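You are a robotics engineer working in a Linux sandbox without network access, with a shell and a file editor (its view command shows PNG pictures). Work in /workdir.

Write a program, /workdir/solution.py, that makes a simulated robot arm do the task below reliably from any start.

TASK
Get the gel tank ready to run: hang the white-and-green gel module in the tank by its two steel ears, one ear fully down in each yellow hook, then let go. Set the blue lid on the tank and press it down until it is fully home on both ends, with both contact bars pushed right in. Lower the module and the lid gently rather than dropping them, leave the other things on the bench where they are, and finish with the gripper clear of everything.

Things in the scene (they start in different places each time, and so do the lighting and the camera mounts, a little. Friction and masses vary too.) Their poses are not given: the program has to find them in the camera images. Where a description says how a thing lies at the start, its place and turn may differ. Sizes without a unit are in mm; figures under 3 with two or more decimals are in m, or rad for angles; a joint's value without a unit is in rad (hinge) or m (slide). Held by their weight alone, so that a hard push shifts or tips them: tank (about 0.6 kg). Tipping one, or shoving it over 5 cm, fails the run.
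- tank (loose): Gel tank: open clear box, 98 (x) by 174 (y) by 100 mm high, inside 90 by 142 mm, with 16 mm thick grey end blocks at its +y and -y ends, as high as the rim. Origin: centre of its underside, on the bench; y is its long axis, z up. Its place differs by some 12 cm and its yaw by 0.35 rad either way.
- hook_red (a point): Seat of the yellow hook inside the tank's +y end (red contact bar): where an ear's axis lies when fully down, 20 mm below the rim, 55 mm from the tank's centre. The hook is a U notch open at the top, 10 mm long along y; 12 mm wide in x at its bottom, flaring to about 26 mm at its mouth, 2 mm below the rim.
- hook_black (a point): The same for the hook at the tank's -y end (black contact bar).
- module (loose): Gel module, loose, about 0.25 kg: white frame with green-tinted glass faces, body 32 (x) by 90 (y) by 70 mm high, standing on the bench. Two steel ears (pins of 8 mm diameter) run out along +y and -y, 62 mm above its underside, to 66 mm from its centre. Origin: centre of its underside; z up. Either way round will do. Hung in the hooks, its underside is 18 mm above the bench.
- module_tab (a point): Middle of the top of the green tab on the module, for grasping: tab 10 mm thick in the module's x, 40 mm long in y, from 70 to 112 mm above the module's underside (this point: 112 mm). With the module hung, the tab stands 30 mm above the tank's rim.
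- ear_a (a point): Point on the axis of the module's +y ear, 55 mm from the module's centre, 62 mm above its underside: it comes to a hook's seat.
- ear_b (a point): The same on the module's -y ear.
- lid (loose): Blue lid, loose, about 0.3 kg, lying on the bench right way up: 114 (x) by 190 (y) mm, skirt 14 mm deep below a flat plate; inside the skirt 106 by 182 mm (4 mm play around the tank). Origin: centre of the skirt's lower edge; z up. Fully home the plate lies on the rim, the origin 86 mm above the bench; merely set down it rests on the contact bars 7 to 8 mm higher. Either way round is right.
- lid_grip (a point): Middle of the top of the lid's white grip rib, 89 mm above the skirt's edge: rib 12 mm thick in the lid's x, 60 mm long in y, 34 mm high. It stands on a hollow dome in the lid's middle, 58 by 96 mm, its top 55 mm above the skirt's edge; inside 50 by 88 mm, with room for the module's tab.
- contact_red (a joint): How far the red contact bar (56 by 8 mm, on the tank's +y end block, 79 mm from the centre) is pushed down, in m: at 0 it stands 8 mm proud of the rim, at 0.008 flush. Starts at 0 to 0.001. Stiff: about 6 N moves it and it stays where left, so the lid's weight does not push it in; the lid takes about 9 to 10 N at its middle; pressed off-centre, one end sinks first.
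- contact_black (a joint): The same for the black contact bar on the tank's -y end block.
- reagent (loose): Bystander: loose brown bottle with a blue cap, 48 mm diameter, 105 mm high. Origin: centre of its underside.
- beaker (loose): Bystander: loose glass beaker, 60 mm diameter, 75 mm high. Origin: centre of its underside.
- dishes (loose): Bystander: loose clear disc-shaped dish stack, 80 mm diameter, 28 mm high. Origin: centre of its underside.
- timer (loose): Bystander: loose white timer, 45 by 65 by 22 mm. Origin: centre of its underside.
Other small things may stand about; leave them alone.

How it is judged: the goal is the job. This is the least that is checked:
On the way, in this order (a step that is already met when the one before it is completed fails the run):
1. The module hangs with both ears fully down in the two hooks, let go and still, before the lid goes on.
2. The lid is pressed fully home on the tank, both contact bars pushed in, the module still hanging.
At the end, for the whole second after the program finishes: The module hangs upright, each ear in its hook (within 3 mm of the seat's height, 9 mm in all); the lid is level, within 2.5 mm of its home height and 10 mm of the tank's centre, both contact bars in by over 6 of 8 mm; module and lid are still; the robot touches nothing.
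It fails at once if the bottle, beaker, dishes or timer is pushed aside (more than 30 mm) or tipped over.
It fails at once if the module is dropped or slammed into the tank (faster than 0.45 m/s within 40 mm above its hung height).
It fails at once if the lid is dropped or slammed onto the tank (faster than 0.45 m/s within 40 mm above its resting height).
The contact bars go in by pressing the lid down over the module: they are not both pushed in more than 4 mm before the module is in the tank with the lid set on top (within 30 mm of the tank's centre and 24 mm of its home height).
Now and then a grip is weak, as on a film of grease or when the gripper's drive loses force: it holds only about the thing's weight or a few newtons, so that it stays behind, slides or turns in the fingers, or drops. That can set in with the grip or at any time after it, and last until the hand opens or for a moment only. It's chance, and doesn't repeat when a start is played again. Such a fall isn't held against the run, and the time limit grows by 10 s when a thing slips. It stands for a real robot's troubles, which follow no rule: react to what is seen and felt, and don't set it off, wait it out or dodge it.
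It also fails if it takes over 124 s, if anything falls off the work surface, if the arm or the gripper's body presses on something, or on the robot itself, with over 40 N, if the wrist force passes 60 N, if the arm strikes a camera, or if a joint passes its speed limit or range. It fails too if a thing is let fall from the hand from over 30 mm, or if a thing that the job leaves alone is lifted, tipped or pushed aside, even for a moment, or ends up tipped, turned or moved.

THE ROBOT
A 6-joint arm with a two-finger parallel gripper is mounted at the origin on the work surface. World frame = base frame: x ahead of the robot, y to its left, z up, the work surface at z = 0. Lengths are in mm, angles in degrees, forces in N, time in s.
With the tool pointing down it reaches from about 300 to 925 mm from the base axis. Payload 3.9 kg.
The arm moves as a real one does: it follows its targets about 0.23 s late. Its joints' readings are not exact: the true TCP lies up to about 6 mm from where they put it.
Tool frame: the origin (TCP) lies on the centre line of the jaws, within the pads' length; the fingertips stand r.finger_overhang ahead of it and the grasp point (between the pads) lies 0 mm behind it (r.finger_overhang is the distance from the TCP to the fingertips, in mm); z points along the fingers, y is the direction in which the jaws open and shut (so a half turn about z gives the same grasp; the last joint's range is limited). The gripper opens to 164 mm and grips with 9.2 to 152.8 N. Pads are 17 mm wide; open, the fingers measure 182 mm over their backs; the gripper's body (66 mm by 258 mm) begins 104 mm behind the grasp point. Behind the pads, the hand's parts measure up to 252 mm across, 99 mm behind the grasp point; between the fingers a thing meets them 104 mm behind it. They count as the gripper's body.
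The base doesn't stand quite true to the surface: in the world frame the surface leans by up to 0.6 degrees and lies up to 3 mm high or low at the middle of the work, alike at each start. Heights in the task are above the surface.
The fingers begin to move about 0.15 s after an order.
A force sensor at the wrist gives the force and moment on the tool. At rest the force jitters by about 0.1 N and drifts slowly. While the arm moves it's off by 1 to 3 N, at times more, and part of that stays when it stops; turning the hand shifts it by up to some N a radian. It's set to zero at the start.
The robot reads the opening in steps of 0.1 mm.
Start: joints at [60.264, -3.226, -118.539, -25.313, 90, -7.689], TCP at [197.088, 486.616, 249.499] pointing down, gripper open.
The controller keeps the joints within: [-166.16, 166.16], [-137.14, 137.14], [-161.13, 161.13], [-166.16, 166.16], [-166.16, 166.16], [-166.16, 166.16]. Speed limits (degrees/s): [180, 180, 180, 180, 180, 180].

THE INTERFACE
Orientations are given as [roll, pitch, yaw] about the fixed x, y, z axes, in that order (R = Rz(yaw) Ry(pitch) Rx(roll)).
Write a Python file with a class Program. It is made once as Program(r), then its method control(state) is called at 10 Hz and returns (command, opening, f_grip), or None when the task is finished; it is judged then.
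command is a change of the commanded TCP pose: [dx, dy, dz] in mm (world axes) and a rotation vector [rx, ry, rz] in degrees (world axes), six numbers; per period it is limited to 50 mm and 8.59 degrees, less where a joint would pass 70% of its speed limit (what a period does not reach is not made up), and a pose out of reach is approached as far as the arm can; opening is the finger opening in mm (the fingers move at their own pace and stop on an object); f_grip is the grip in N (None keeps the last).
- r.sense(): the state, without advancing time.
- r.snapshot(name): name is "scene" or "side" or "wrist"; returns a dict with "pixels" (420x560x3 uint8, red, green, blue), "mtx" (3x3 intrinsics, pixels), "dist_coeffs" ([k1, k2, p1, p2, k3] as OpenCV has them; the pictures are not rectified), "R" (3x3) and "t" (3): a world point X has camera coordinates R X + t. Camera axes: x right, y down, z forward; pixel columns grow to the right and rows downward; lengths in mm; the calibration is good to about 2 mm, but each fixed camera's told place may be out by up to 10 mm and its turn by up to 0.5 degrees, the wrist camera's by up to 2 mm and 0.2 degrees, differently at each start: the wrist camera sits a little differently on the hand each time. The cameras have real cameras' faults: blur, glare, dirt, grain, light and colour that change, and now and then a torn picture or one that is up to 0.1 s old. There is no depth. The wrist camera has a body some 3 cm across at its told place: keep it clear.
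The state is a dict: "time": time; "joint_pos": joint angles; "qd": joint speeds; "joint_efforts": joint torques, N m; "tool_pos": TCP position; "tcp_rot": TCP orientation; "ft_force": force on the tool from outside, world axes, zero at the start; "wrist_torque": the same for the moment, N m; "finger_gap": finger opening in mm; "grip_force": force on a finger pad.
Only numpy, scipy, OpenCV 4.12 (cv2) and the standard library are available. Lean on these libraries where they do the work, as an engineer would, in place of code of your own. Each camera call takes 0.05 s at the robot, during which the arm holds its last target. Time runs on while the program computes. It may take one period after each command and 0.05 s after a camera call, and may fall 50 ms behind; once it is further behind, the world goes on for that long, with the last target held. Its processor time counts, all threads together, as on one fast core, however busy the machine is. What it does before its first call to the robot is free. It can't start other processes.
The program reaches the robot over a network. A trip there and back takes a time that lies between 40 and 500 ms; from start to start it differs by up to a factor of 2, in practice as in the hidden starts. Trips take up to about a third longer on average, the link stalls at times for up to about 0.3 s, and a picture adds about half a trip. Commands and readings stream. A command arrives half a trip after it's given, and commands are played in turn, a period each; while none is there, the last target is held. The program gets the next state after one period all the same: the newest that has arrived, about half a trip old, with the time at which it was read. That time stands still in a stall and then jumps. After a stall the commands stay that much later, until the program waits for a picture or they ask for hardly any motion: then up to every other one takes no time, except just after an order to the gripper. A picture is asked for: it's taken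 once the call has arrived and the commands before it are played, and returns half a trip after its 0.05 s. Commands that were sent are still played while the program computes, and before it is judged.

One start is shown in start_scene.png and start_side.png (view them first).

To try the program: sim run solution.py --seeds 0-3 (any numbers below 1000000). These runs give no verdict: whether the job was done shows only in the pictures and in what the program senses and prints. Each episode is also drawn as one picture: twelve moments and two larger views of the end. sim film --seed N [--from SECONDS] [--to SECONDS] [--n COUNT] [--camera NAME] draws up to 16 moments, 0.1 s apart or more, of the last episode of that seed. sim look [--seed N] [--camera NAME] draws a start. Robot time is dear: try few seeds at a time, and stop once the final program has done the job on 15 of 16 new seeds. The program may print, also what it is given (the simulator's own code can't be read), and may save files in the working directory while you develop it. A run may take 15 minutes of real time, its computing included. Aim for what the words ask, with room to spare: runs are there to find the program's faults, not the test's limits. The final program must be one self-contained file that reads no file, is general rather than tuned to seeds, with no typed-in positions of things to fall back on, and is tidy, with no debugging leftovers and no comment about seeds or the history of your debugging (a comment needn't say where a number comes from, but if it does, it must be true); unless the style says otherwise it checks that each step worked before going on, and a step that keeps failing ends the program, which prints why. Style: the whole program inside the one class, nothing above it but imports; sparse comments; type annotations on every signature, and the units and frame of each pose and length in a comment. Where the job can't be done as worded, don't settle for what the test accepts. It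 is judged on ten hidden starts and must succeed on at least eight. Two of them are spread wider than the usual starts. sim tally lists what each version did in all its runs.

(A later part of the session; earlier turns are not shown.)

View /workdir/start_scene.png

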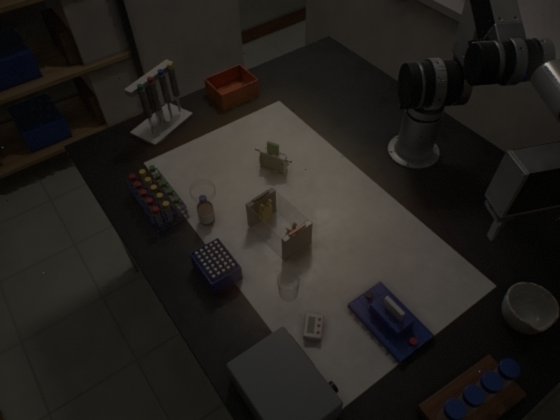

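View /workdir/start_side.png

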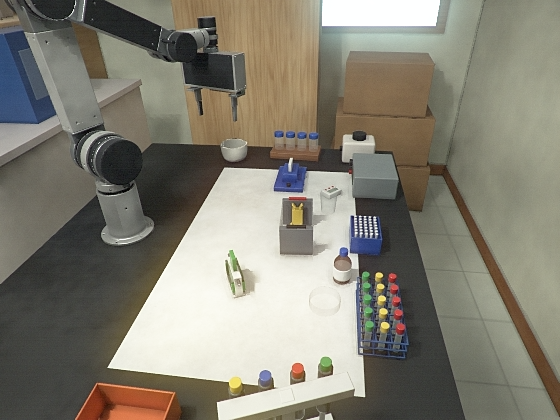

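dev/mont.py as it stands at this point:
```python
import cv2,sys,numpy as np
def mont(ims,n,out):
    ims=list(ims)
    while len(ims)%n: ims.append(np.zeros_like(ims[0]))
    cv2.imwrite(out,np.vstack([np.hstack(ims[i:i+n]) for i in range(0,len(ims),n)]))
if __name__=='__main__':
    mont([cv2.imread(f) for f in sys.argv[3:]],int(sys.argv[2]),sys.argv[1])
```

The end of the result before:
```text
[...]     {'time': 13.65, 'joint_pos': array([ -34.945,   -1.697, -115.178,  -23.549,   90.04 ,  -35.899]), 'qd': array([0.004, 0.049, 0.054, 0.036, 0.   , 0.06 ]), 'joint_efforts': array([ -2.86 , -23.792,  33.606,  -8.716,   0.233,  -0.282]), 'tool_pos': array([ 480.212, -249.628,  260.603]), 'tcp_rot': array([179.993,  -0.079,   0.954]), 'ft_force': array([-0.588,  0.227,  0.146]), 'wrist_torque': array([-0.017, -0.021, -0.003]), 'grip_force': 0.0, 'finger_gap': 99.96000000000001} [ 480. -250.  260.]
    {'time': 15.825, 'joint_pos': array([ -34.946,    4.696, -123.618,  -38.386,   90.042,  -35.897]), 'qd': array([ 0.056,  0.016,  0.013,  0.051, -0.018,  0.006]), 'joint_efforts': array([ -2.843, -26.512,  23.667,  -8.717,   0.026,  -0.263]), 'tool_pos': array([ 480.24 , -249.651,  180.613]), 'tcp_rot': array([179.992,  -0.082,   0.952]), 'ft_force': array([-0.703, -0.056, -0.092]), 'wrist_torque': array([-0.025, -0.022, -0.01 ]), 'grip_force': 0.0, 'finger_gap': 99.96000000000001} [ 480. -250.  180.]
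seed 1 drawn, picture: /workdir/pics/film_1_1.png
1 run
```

```bash
cd /workdir; cat > dev/v.py <<'E'
import pickle,sys,cv2
sys.path.insert(0,'dev')
from mont import mont
log,shots=pickle.load(open(sys.argv[1],'rb'))
mont([s['pixels'][...,::-1] for s in shots if s['name']=='wrist'],3,'dev/a.png')
E
python3 dev/v.py data/c0.pkl
```

View /workdir/dev/a.png

View /workdir/pics/film_1_1.png

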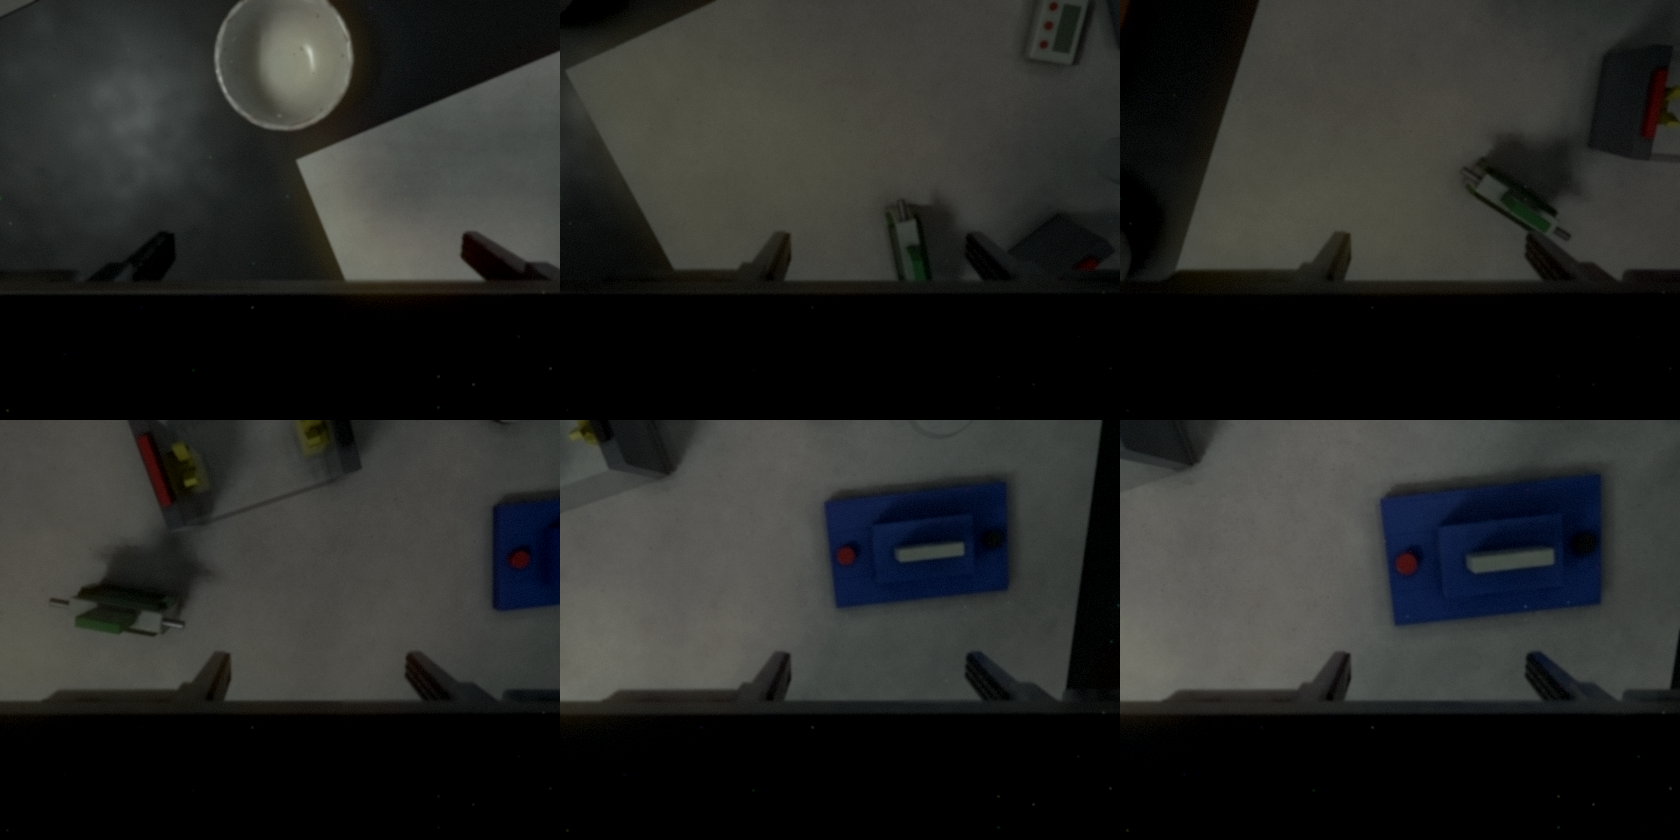

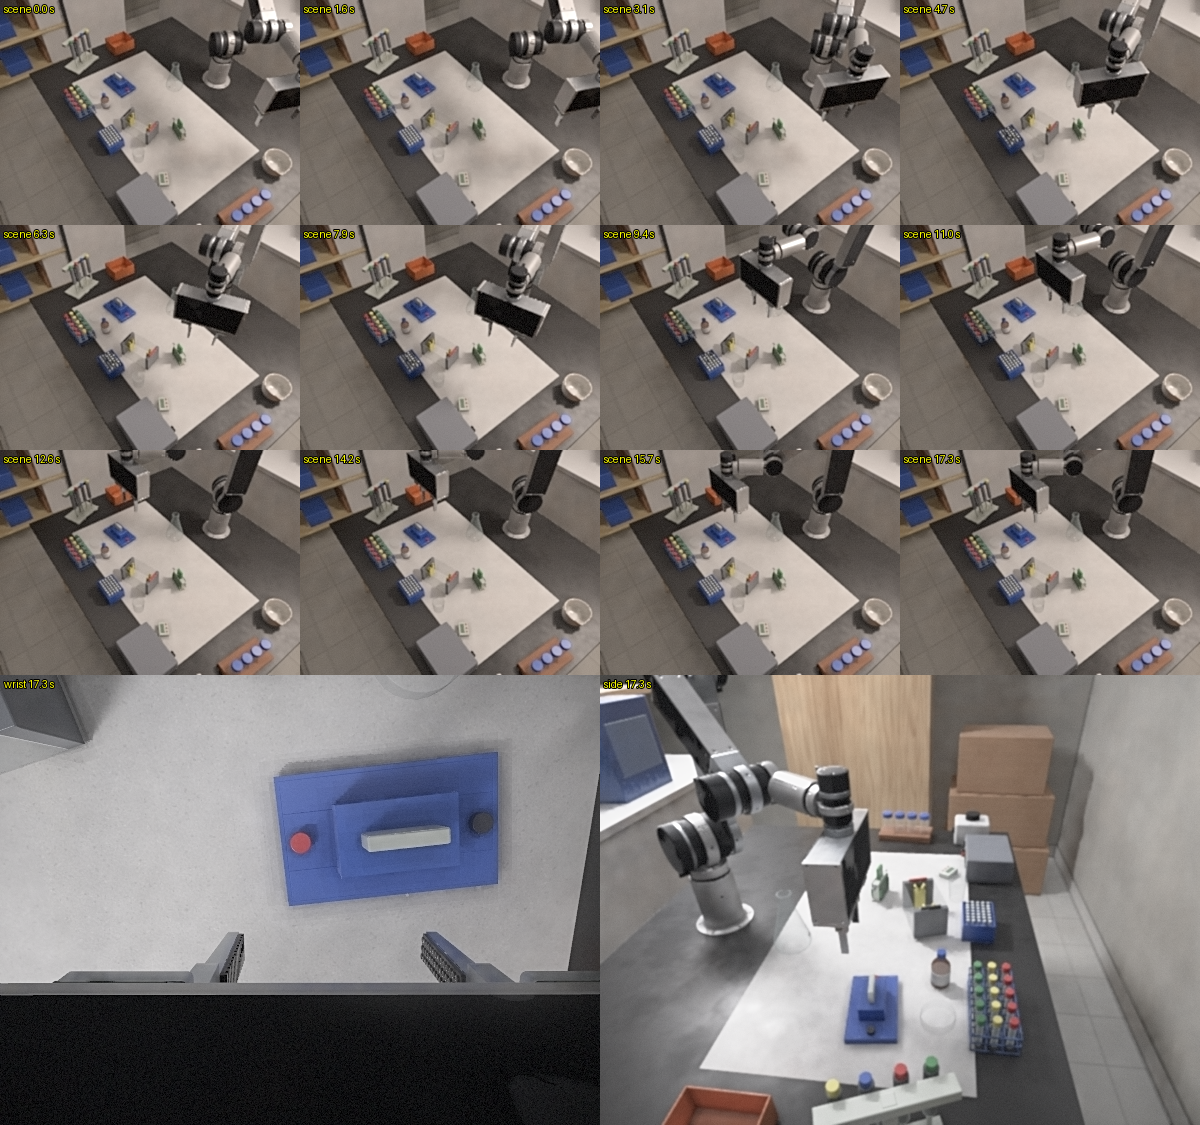

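```bash
cd /workdir; cat > dev/c1.py <<'E'
import numpy as np, pickle, os
class Program:
    def __init__(s,r): s.r=r
    def control(s,st):
        sh=[]
        for n in ['scene','side']:
            d=s.r.snapshot(n); d['name']=n; sh.append(d)
        k=0
        while os.path.exists(f'data/f_{k}.pkl'): k+=1
        k=int(sh[0]['pixels'].astype(np.int64).sum()%100000)
        pickle.dump(sh,open(f'data/f_{k}.pkl','wb')); print('id',k, s.r.sense()['time'])
        return None
E
time sim run dev/c1.py --seeds 0-23 | grep -E "^seed.*ran|id " | paste - -
```

```text
seed 0: ran (2.31 s)	    id 88800 0.8667
seed 1: ran (2.5 s)	    id 35273 0.9583
seed 2: ran (2.73 s)	    id 12918 1.225
seed 3: ran (2.58 s)	    id 77079 1.0667
seed 4: ran (2.62 s)	    id 80451 1.15
seed 5: ran (2.89 s)	    id 11123 1.35
seed 6: ran (2.41 s)	    id 70232 0.95
seed 7: ran (2.39 s)	    id 89381 0.9333
seed 8: ran (2.33 s)	    id 87201 0.8667
seed 9: ran (2.58 s)	    id 17249 1.1083
seed 10: ran (2.86 s)	    id 37193 1.325
seed 11: ran (2.63 s)	    id 13053 1.0583
seed 12: ran (2.96 s)	    id 4744 1.3833
seed 13: ran (2.27 s)	    id 56306 0.7667
seed 14: ran (2.33 s)	    id 65121 0.8417
seed 15: ran (2.23 s)	    id 57387 0.7667
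seed 16: ran (2.39 s)	    id 5294 0.925
seed 17: ran (2.22 s)	    id 72681 0.7833
seed 18: ran (3.03 s)	    id 34941 1.4583
seed 19: ran (2.84 s)	    id 20515 1.325
seed 20: ran (2.28 s)	    id 87584 0.8333
seed 21: ran (2.73 s)	    id 20024 1.2333
seed 22: ran (2.49 s)	    id 63059 0.95
seed 23: ran (2.14 s)	    id 47683 0.7167

real	1m24.018s
user	0m0.080s
sys	0m0.057s
```

```bash
cd /workdir; i=0; for k in 88800 35273 12918 77079 80451 11123 70232 89381 87201 17249 37193 13053 4744 56306 65121 57387 5294 72681 34941 20515 87584 20024 63059 47683; do mv data/f_$k.pkl data/fix$i.pkl; i=$((i+1)); done
cat > dev/o.py <<'E'
import pickle,sys,cv2,numpy as np
sys.path.insert(0,'dev')
from mont import mont
def proj(s,P):
    return cv2.projectPoints(np.asarray(P,float).reshape(-1,3),cv2.Rodrigues(np.array(s['R']))[0],np.array(s['t'],float),np.array(s['mtx']),np.array(s['dist_coeffs']))[0].reshape(-1,2)
ims=[]
for i in range(24):
    sh=pickle.load(open(f'data/fix{i}.pkl','rb'))
    ims.append(np.hstack([sh[0]['pixels'][80:380,110:490,::-1],sh[1]['pixels'][110:410,110:420,::-1]]))
mont(ims[7:16],3,'dev/a.png');mont(ims[15:24],3,'dev/b.png')
sh=pickle.load(open('data/fix6.pkl','rb'))
X,Y=np.meshgrid(np.arange(200,1000),np.arange(600,-600,-1))
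o=[]
for s in sh:
    uv=proj(s,np.stack([X,Y,0*X],-1)).reshape(*X.shape,2).astype(np.float32)
    im=cv2.remap(s['pixels'][...,::-1],uv,None,cv2.INTER_CUBIC)
    im[::100]=0; im[:,::100]=0; o.append(im)
mont(o,2,'dev/c.png')
E
python3 dev/o.py
```

View /workdir/dev/a.png

View /workdir/dev/b.png

View /workdir/dev/c.png

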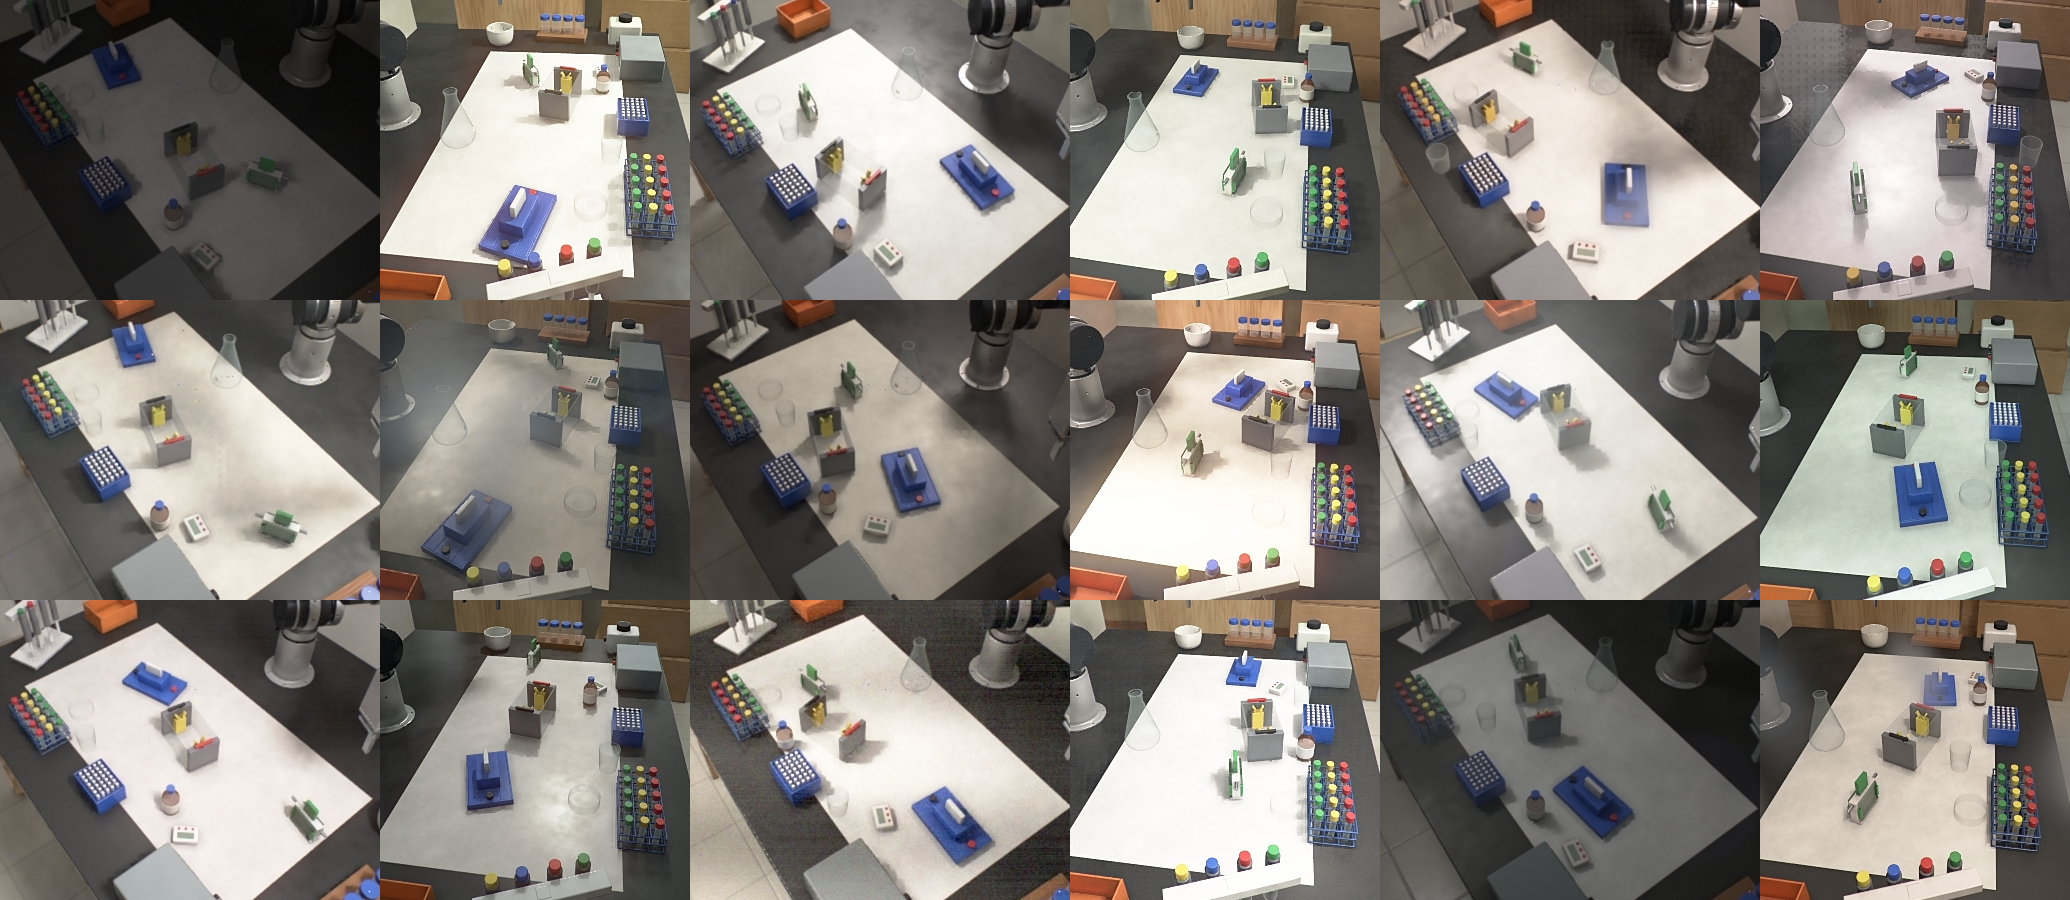

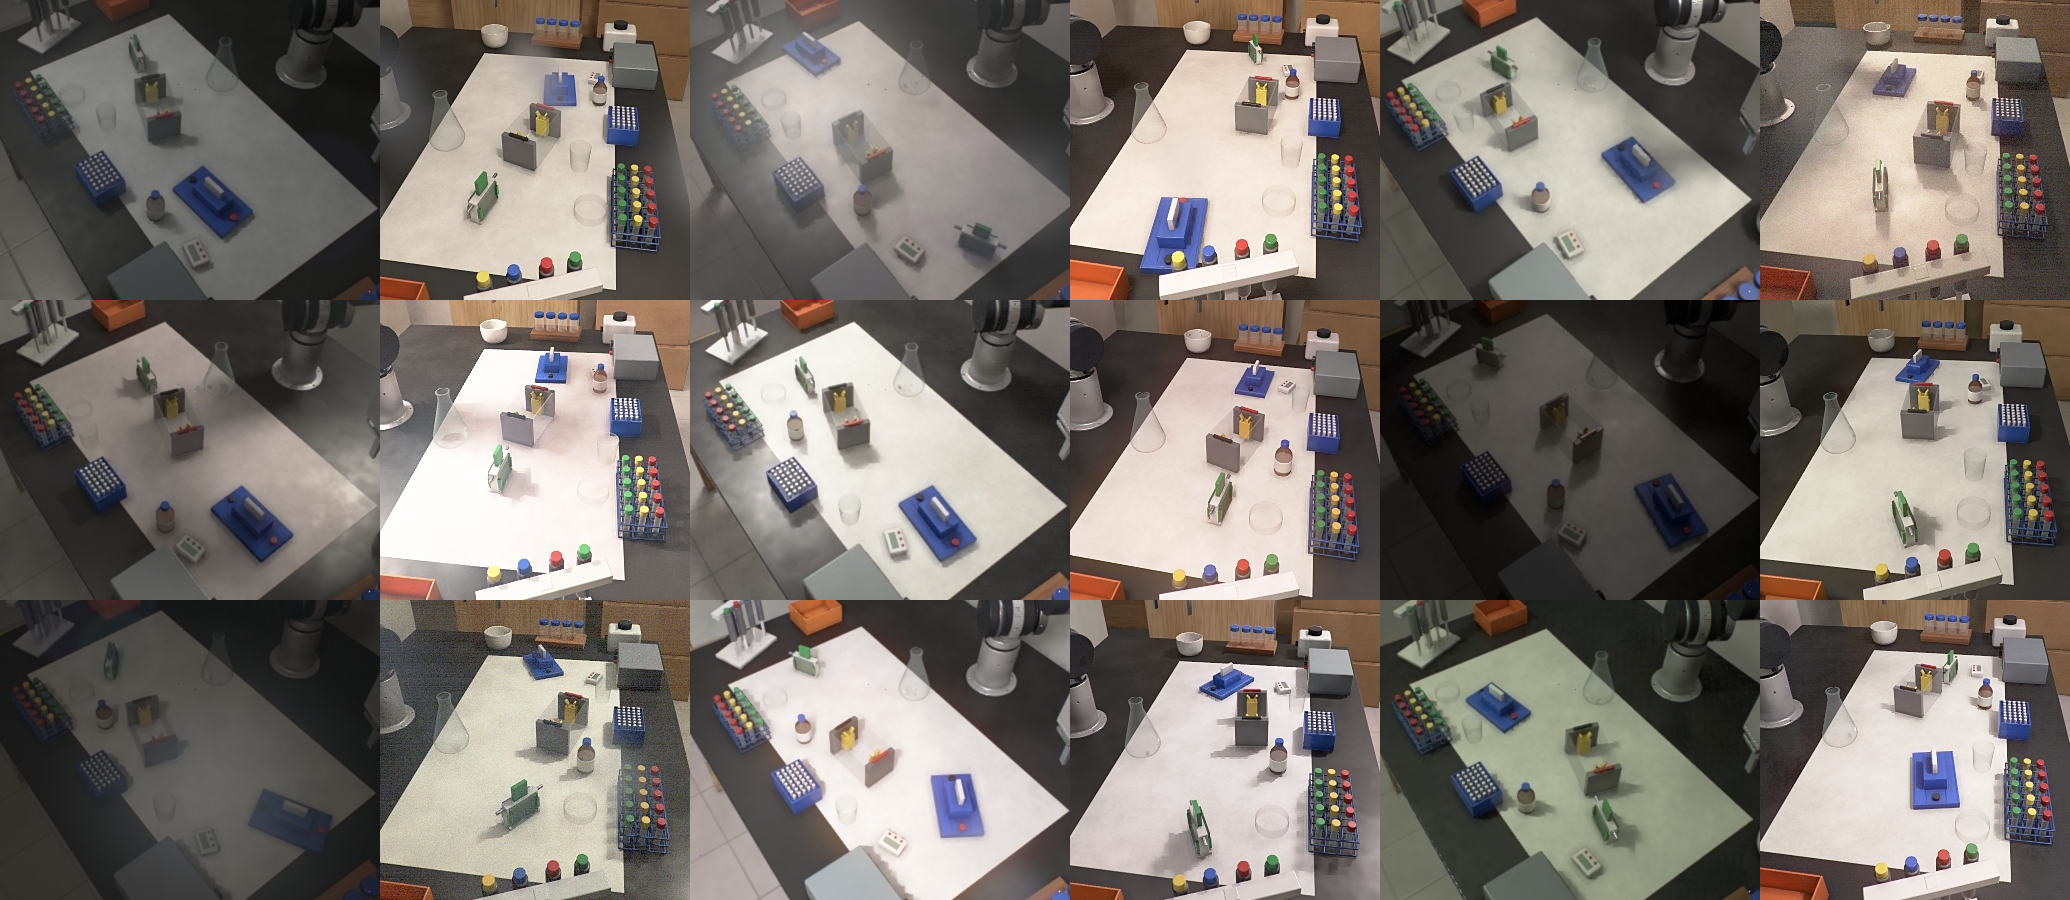

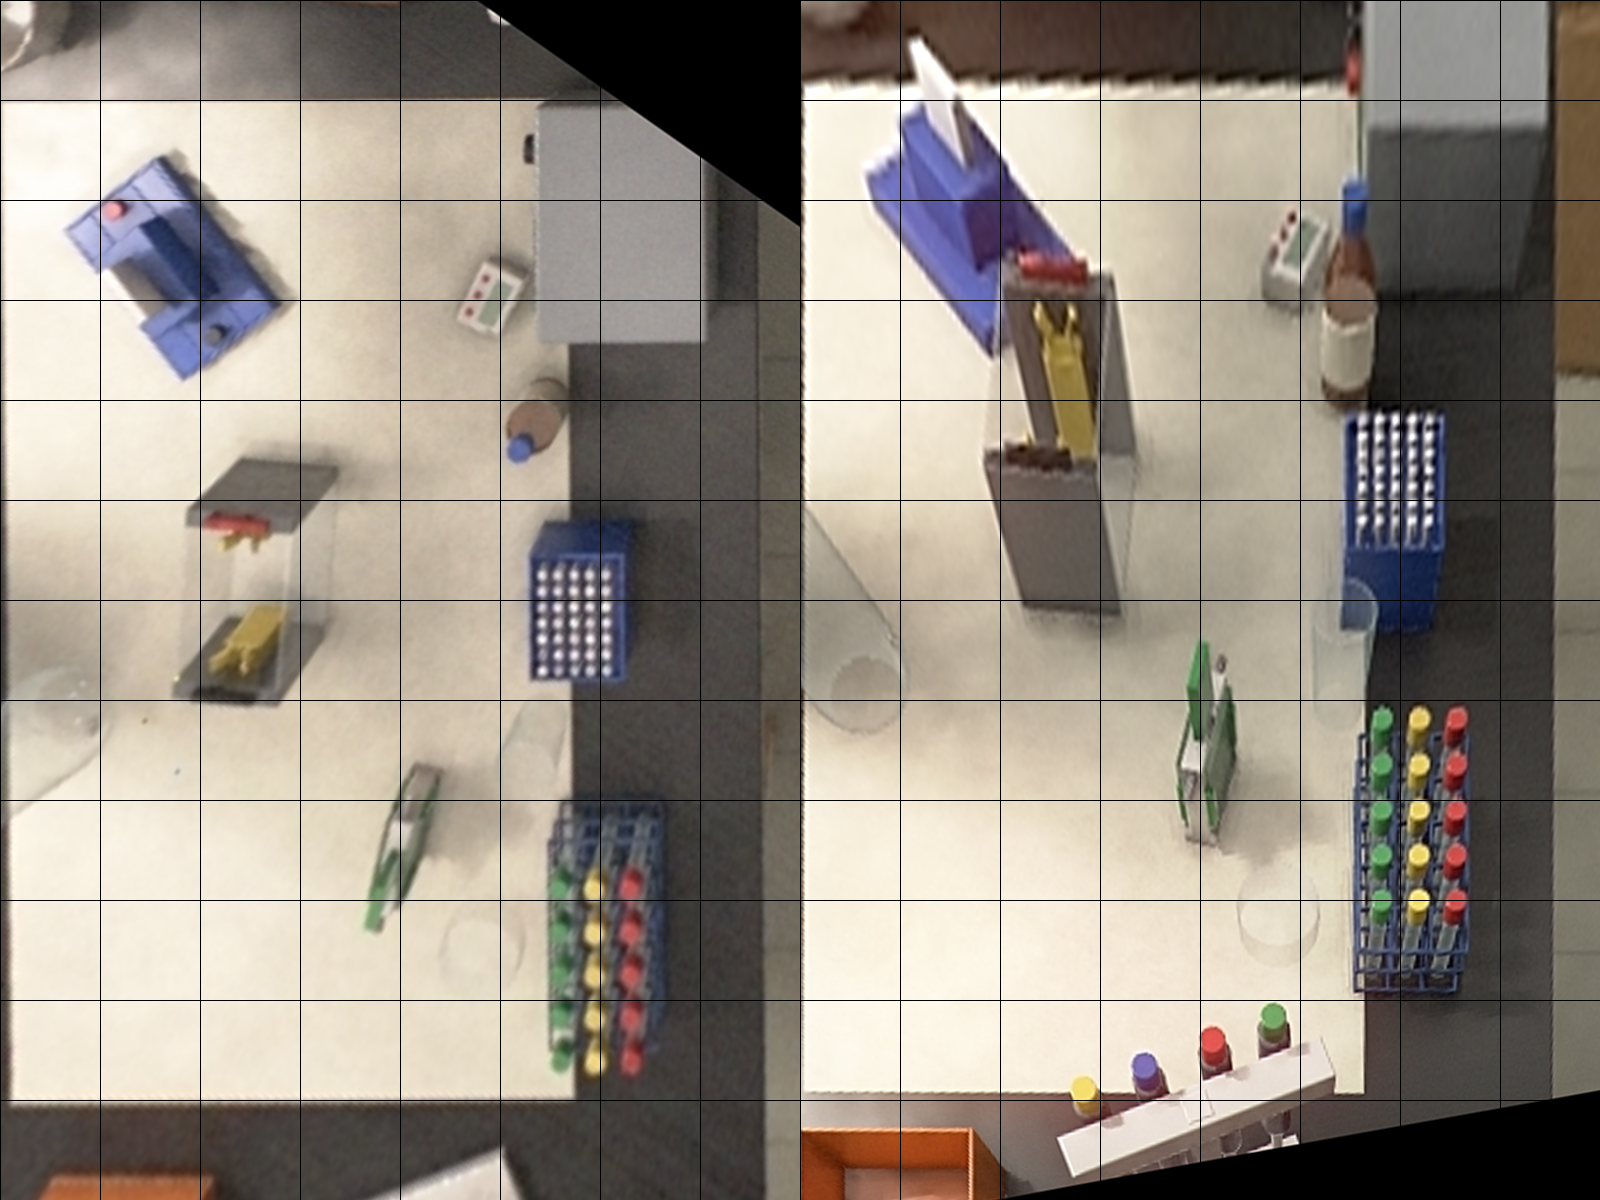

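```bash
cd /workdir; cat > dev/c2.py <<'E'
import numpy as np, pickle, time
from scipy.spatial.transform import Rotation as Rot
class Program:
    def __init__(s,r):
        s.r=r; s.g=s.run(); s.log=[]; s.shots=[]
    def control(s,st):
        s.st=st; s.log.append(st)
        return next(s.g,None)
    def snap(s,n):
        d=s.r.snapshot(n); d['name']=n; d['st']=s.r.sense(); s.shots.append(d); return d
    def move(s,p,yaw,op=60):
        R=Rot.from_euler('xyz',[180,0,yaw],degrees=True)
        dp=np.array(p)-s.p; dr=(R*s.R.inv()).as_rotvec(degrees=True)
        n=int(max(np.linalg.norm(dp)/20,np.linalg.norm(dr)/5,3))+1
        u=np.linspace(0,1,n+1); u=u*u*(3-2*u)
        for k in np.diff(u): yield (list(dp*k)+list(dr*k),op,20)
        s.p=np.array(p,float); s.R=R
        for k in range(6): yield ([0]*6,op,20)
    def run(s):
        s.p=np.array(s.st['tool_pos']); s.R=Rot.from_euler('xyz',s.st['tcp_rot'],degrees=True)
        V=[]
        for (x,y,a),views in [((375,335,37),[(90,-40,0,170),(90,-20,0,115),(0,-60,60,130)]),((476,60,-5),[(90,-50,0,200),(90,-30,0,135),(0,-70,60,135),(45,-70,-60,135)]),((612,-225,-12),[(90,-50,0,180),(90,-30,0,135),(0,-80,40,135),(0,20,-60,135)])]:
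            for da,u,v,z in views:
                t=np.radians(a+da); p=[x+u*np.cos(t)-v*np.sin(t),y+u*np.sin(t)+v*np.cos(t),z]
                yield from s.move(p,a+da,164)
                s.snap('wrist')
        pickle.dump((s.log,s.shots),open('data/c2.pkl','wb'))
E
sim run dev/c2.py --seeds 6; python3 dev/v.py data/c2.pkl
```

View /workdir/dev/a.png

```text
seed 6: ran (28.48 s)
  peaks (forces smoothed over 0.04 s; joint_speed as a share of its limit): {'wrist_N': 2.4, 'joint_speed': 0.5}
seed 6 drawn, picture: /workdir/pics/film_26_6.png
1 run
```

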